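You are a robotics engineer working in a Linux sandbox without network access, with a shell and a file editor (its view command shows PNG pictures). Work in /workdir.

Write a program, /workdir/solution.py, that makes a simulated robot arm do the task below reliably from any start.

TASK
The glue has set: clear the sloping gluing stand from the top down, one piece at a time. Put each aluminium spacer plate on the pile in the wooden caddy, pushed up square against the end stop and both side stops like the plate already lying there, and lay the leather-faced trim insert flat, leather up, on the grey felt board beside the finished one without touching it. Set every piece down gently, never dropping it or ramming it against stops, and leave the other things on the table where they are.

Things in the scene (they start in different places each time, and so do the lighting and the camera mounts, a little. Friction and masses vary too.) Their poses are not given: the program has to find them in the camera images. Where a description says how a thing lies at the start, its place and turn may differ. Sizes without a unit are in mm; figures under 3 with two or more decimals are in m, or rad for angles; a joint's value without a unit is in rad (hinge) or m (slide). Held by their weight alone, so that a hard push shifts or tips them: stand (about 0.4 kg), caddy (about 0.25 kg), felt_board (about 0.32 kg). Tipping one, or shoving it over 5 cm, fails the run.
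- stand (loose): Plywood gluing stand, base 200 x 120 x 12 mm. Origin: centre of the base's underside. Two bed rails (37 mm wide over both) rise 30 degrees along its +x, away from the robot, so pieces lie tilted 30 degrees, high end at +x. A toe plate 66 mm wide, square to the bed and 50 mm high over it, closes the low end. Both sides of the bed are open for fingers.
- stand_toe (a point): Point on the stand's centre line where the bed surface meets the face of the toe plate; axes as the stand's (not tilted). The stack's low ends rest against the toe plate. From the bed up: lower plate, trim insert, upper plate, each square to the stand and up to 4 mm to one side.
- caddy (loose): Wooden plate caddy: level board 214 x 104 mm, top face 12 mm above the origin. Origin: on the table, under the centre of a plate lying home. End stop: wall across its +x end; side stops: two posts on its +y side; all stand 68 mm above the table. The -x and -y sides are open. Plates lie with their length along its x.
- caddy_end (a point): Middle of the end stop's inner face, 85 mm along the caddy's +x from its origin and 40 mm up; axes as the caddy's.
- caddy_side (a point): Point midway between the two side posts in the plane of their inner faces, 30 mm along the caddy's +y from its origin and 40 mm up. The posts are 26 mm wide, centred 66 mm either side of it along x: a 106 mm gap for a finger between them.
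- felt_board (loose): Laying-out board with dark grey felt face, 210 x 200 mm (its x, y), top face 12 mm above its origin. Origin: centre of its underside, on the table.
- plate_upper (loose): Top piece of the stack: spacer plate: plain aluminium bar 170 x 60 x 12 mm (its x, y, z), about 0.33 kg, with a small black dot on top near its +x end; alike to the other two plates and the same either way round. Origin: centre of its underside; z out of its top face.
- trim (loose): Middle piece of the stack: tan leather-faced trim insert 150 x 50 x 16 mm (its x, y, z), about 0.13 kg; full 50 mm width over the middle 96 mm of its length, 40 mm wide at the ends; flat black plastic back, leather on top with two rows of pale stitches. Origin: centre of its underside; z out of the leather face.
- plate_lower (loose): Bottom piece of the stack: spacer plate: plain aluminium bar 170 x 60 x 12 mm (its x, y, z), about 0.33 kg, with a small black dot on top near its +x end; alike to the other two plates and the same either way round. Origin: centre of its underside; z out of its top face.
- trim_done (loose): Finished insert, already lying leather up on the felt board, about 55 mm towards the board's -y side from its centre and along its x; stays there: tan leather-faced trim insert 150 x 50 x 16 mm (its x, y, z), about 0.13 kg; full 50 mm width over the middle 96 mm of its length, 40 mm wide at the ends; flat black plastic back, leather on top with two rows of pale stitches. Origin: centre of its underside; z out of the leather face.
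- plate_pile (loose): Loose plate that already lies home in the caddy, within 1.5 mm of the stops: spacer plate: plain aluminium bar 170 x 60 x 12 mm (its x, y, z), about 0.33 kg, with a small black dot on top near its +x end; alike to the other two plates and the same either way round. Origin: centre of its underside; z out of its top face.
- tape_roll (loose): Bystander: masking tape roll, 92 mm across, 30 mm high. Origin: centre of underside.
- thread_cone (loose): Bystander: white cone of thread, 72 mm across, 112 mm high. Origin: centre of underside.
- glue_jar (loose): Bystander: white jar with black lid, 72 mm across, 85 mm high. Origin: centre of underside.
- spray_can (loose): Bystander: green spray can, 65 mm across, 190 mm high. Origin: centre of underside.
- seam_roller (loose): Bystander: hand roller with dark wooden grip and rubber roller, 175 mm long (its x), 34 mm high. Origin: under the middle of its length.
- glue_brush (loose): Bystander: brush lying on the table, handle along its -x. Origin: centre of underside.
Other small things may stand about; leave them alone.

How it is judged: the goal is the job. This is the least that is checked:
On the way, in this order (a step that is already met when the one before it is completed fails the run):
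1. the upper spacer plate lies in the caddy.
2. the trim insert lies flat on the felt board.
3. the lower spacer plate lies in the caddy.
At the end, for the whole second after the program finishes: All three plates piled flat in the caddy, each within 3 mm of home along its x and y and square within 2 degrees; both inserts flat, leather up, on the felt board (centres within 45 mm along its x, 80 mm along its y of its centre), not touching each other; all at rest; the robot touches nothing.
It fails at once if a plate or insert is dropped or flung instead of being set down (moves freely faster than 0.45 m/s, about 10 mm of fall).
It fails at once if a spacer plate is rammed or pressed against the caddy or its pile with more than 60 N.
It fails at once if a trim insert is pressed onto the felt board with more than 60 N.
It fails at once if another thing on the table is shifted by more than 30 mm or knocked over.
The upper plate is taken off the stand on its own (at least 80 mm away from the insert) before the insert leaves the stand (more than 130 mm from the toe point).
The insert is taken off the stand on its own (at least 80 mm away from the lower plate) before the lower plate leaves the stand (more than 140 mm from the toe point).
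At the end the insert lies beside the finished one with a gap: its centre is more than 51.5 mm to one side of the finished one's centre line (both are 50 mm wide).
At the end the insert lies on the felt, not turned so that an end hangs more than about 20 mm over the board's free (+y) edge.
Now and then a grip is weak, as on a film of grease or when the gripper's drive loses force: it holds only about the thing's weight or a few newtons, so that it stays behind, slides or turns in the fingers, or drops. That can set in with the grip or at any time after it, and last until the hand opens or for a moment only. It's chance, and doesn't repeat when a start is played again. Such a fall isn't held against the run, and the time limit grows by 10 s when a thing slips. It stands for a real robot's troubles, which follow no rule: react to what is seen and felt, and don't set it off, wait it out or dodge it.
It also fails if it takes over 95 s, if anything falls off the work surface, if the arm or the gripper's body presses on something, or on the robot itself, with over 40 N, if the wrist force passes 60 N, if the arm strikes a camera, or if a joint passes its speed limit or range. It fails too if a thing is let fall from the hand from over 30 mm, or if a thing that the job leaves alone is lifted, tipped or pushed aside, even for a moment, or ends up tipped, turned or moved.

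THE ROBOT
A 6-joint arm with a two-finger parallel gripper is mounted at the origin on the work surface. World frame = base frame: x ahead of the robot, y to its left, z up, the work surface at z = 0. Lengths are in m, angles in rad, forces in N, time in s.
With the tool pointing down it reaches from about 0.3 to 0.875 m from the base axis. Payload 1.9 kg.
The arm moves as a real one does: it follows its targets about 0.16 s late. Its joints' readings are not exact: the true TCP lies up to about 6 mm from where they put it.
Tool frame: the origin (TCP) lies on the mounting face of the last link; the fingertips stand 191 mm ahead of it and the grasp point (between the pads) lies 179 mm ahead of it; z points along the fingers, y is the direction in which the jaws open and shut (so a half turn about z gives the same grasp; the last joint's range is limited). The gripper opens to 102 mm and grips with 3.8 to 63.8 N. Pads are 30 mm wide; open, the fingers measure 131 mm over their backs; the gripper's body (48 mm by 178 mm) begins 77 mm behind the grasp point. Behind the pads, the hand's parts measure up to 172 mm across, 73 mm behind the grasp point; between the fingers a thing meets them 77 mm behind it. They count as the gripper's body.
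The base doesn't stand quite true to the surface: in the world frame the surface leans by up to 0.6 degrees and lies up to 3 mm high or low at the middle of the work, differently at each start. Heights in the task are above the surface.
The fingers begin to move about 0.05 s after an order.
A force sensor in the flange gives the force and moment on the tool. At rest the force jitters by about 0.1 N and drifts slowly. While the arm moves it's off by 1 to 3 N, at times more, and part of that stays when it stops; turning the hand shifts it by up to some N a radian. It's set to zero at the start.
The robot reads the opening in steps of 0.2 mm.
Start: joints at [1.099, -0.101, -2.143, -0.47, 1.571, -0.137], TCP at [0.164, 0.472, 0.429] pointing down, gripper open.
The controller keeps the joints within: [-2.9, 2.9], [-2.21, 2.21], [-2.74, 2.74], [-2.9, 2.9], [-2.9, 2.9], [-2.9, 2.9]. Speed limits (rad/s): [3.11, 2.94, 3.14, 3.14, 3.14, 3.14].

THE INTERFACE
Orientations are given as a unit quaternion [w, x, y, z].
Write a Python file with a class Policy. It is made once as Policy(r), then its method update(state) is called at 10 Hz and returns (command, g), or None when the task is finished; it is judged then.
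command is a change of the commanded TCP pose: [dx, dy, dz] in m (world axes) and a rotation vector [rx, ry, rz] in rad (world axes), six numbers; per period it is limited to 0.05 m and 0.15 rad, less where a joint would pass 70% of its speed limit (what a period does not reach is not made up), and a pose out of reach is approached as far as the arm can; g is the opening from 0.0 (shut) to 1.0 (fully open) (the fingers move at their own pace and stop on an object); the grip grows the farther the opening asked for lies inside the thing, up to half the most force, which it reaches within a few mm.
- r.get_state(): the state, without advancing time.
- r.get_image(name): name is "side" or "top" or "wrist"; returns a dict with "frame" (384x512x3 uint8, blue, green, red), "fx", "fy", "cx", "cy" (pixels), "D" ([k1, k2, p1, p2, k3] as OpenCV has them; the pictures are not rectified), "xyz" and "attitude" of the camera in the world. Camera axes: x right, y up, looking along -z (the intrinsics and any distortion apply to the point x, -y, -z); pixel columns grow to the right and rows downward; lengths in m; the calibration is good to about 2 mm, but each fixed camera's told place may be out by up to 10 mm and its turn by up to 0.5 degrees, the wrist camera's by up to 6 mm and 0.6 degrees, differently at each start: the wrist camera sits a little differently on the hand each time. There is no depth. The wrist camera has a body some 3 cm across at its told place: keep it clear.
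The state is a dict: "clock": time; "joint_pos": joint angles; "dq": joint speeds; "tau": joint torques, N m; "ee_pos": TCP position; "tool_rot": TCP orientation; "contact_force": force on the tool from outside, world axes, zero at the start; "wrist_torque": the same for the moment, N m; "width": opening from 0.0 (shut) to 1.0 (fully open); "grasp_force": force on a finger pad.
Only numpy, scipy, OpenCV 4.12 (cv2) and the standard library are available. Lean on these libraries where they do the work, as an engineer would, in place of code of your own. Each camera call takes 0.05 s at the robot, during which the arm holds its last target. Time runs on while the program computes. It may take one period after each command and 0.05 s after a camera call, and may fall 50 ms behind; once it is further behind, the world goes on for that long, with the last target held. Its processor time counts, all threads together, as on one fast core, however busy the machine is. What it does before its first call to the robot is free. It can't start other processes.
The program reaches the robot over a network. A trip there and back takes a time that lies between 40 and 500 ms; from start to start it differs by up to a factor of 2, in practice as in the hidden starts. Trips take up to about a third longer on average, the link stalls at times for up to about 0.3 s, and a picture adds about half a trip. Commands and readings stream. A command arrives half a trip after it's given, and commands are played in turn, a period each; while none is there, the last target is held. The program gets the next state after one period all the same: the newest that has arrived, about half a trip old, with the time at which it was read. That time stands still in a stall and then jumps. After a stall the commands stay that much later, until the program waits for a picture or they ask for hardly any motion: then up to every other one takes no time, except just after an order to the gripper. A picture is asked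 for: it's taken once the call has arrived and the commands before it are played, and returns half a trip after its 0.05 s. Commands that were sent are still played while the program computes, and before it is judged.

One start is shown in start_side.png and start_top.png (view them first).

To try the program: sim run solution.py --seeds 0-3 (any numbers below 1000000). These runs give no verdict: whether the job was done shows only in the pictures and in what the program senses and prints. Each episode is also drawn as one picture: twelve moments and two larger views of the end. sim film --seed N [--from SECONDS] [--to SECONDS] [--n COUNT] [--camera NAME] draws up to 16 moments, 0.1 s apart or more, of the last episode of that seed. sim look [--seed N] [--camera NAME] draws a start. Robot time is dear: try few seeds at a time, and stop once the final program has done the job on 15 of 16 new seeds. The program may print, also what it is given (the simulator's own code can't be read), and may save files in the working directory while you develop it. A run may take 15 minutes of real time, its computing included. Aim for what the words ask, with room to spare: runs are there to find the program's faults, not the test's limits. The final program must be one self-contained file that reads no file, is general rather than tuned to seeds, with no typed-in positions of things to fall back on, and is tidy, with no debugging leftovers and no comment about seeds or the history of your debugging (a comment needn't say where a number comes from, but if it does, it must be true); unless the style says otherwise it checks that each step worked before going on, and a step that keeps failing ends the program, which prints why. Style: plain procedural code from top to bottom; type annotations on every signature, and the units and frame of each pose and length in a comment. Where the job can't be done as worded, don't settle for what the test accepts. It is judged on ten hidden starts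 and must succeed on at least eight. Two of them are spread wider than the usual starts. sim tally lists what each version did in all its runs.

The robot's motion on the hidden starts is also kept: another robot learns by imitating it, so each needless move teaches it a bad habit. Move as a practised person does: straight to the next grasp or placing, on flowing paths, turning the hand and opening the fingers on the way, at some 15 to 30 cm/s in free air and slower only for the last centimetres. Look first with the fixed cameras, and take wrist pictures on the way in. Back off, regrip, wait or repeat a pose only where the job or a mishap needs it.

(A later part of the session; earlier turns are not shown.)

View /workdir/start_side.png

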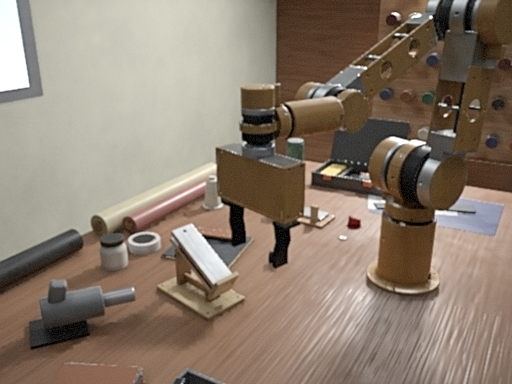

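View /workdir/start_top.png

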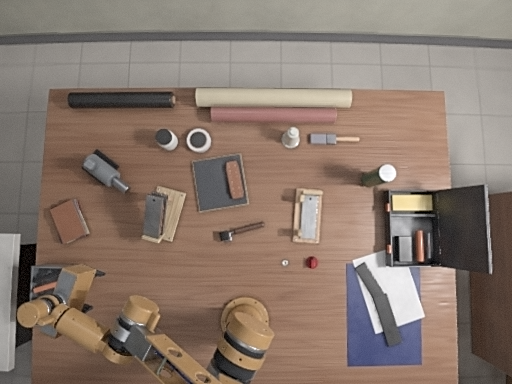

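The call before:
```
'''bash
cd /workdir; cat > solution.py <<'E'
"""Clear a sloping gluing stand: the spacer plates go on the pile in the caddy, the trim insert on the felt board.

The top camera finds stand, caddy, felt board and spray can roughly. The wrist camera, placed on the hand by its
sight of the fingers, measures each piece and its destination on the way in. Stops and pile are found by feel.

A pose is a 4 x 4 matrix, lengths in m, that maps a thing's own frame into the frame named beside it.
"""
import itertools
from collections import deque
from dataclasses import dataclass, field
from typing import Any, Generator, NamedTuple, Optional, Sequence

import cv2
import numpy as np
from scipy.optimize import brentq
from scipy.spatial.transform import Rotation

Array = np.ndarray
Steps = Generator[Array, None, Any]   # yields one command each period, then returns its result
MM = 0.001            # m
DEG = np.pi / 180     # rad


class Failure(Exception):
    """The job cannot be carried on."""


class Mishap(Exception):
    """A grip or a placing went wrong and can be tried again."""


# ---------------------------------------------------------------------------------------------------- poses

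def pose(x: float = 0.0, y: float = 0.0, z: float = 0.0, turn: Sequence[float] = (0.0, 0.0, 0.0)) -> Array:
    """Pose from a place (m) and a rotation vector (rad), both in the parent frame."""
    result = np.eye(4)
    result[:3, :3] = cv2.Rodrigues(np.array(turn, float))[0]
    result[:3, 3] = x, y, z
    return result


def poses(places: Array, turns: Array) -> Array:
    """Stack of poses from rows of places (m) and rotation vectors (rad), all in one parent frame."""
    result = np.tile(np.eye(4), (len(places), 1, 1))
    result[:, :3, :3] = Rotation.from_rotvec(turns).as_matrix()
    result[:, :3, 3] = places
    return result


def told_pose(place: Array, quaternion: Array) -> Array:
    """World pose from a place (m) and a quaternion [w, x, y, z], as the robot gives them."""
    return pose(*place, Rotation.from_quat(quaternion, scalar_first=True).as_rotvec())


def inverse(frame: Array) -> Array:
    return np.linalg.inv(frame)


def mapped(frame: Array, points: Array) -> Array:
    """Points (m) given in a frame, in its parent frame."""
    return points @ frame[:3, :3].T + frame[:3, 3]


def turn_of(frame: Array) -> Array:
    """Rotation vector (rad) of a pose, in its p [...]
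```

View /workdir/m.png

```text
seed 1: ran (35.0 s, 0.2 s of it while the program computed)
  peaks (forces smoothed over 0.04 s; joint_speed as a share of its limit): {'wrist_N': 6.43, 'joint_speed': 0.3}
  printed:
    d/run_004.pkl
    7.5 held [-0.7 -0.  -1.5] [0.  0.  0.2]
    9.8 feel True cmd [1.6 2.3] meas [1.4 1.3] F [-1.3 -1.2  0.1] 1.2s
    10.8 feel True cmd [1.] meas [-0.1] F [-0.3  0.2  3.4] 0.9s
    12.0 LIES upper plate [-0.7  1.3 -0.4] [-0.   0.3  0.1] True
    18.7 held [-0.3  0.1 -1.2] [-0.  -0.1  0.2]
    21.2 feel True cmd [2.8] meas [1.4] F [-0.5 -0.4  3.9] 1.4s
    22.5 LIES trim insert [ 0.7  0.8 -0.3] [0.  0.3 0. ] True
    29.3 held [-0.8 -0.1 -1.9] [0.  0.3 0.2]
    31.5 feel True cmd [2.  1.3] meas [1.2 0.8] F [-1.9 -2.2  1. ] 1.1s
    32.4 feel True cmd [1.] meas [0.] F [-1.8  2.   3. ] 0.9s
    33.7 LIES lower plate [0.8 1.  0.2] [0.  0.6 0.3] True
    done
    shares amera:0.82 stand:0.87 stand:0.89 _held:0.78 sured:0.90 sured:0.51 acing:0.50 stand:0.80 stand:0.99 _held:0.65 _held:0.51 sured:1.00 sured:0.98 acing:0.95 stand:0.84 stand:1.00 _held:0.70 _held:0.74 sured:0.80 sured:0.66 acing:0.91
seed 2: ran (35.7 s, 0.25 s of it while the program computed)
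  peaks (forces smoothed over 0.04 s; joint_speed as a share of its limit): {'wrist_N': 8.74, 'joint_speed': 0.32}
  printed:
    d/run_003.pkl
    8.0 held [-0.1 -0.2 -0.5] [ 0.   0.  -0.5]
    10.6 feel False cmd [2. 3.] meas [1.7 1.7] F [-1.3  0.1  0. ] 1.4s
    11.3 feel True cmd [0.3] meas [-1.3] F [ 0.2 -1.2  2.7] 0.7s
    12.9 LIES upper plate [ 0.1  1.2 -1. ] [ 0.  -0.  -0.2] True
    18.9 held [-0.3 -0.2 -0.4] [ 0.  -0.1 -0.2]
    21.1 feel True cmd [1.7] meas [0.1] F [-0.5  0.4  3.1] 1.1s
    22.6 LIES trim insert [ 0.5 -0.9 -0.9] [ 0.  -0.1  0.3] True
    29.0 held [-0.9 -0.3 -0.8] [ 0.   0.2 -0.1]
    31.6 feel False cmd [1.6 3. ] meas [1.5 1.6] F [-1.8 -0.3 -0.3] 1.5s
    32.6 feel True cmd [1.4] meas [-0.4] F [ 0.8 -2.1  2.4] 1.0s
    34.2 LIES lower plate [ 0.3  1.1 -0.4] [ 0.  -0.2 -0.2] True
    done
    shares amera:0.41 stand:0.86 stand:0.72 _held:0.79 sured:0.88 sured:0.95 acing:0.98 stand:0.75 stand:0.59 _held:0.89 sured:0.93 sured:1.00 acing:0.91 stand:0.90 stand:0.85 _held:0.83 sured:0.79 sured:0.94 acing:0.97
seed 3: ran (36.15 s, 0.3 s of it while the program computed)
  peaks (forces smoothed over 0.04 s; joint_speed as a share of its limit): {'wrist_N': 5.55, 'joint_speed': 0.34}
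  printed:
    d/run_005.pkl
    7.7 held [-1.2  0.1 -1.3] [-0.  0. -0.]
    10.0 feel True cmd [0.6 2. ] meas [0.9 1.1] F [-0.8 -1.3 -0.2] 1.1s
    11.2 feel True cmd [2.1] meas [0.4] F [ 0.6 -0.6  2.6] 1.2s
    12.6 LIES upper plate [ 0.7  1.2 -1.9] [ 0.  -0.3 -0.1] True
    19.6 held [-0.7 -0.1 -1.4] [ 0.  -0.  -0.4]
    21.6 feel True cmd [1.] meas [-0.9] F [-0.8  0.1  2.7] 0.9s
    22.9 LIES trim insert [-0.   3.2 -0.7] [ 0.  -0.1 -0.1] True
    30.0 held [-0.9 -0.1 -2.6] [ 0.   0.1 -0.3]
    32.0 feel True cmd [0.6 1.3] meas [0.3 0.3] F [-2.2 -0.8  0. ] 0.9s
    33.4 feel True cmd [2.8] meas [1.] F [-0.9 -0.7  2.3] 1.4s
    34.8 LIES lower plate [ 0.7  0.9 -2. ] [ 0.  -0.4 -0.2] True
    done
    shares amera:0.75 stand:0.87 stand:0.71 _held:0.70 _held:0.70 sured:0.77 sured:0.83 acing:1.00 stand:0.78 stand:0.79 _held:0.69 _held:0.59 sured:0.92 sured:0.90 acing:0.51 stand:0.86 stand:0.70 _held:0.83 sured:0.84 sured:0.81 acing:0.98
seed 4: ran (35.74 s, 0.49 s of it while the program computed)
  peaks (forces smoothed over 0.04 s; joint_speed as a share of its limit): {'wrist_N': 7.62, 'joint_speed': 0.35}
  printed:
    d/run_002.pkl
    7.5 held [-0.7  0.1 -1.9] [-0.   0.2  0.1]
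    9.9 feel True cmd [1.3 2.7] meas [1.6 1.7] F [-0.4 -1.1  0.4] 1.3s
    11.0 feel True cmd [1.7] meas [-0.2] F [-0.7 -1.1  4.1] 1.1s
    12.5 LIES upper plate [-0.2  1.5 -1.3] [ 0.  -0.3 -0.3] True
    18.6 held [-0.2  0.1 -0.9] [-0.  -0.1  0.1]
    21.2 feel True cmd [3.1] meas [1.1] F [-1.1  0.6  4.2] 1.5s
    22.7 LIES trim insert [ 0.7  0.3 -1. ] [-0.  -0.   0.5] True
    29.1 held [-0.7 -0.  -2.1] [ 0.  -0.   0.1]
    31.4 feel True cmd [1.3 2.3] meas [1.4 1.3] F [-2.  -1.5  0.1] 1.2s
    32.8 feel True cmd [2.8] meas [0.8] F [ 0.1 -1.6  3. ] 1.4s
    34.3 LIES lower plate [ 0.7  1.1 -1.4] [ 0.  -0.2 -0.1] True
    done
    shares amera:0.83 stand:0.88 stand:0.90 _held:0.98 sured:0.62 sured:0.88 acing:0.95 stand:0.75 stand:0.79 _held:0.80 sured:1.00 sured:1.00 acing:0.70 stand:0.93 stand:0.96 _held:0.87 sured:0.49 sured:0.91 acing:0.91
seed 1 drawn, picture: /workdir/pics/film_8_1.png
seed 2 drawn, picture: /workdir/pics/film_8_2.png
seed 3 drawn, picture: /workdir/pics/film_8_3.png
seed 4 drawn, picture: /workdir/pics/film_8_4.png
4 run
```

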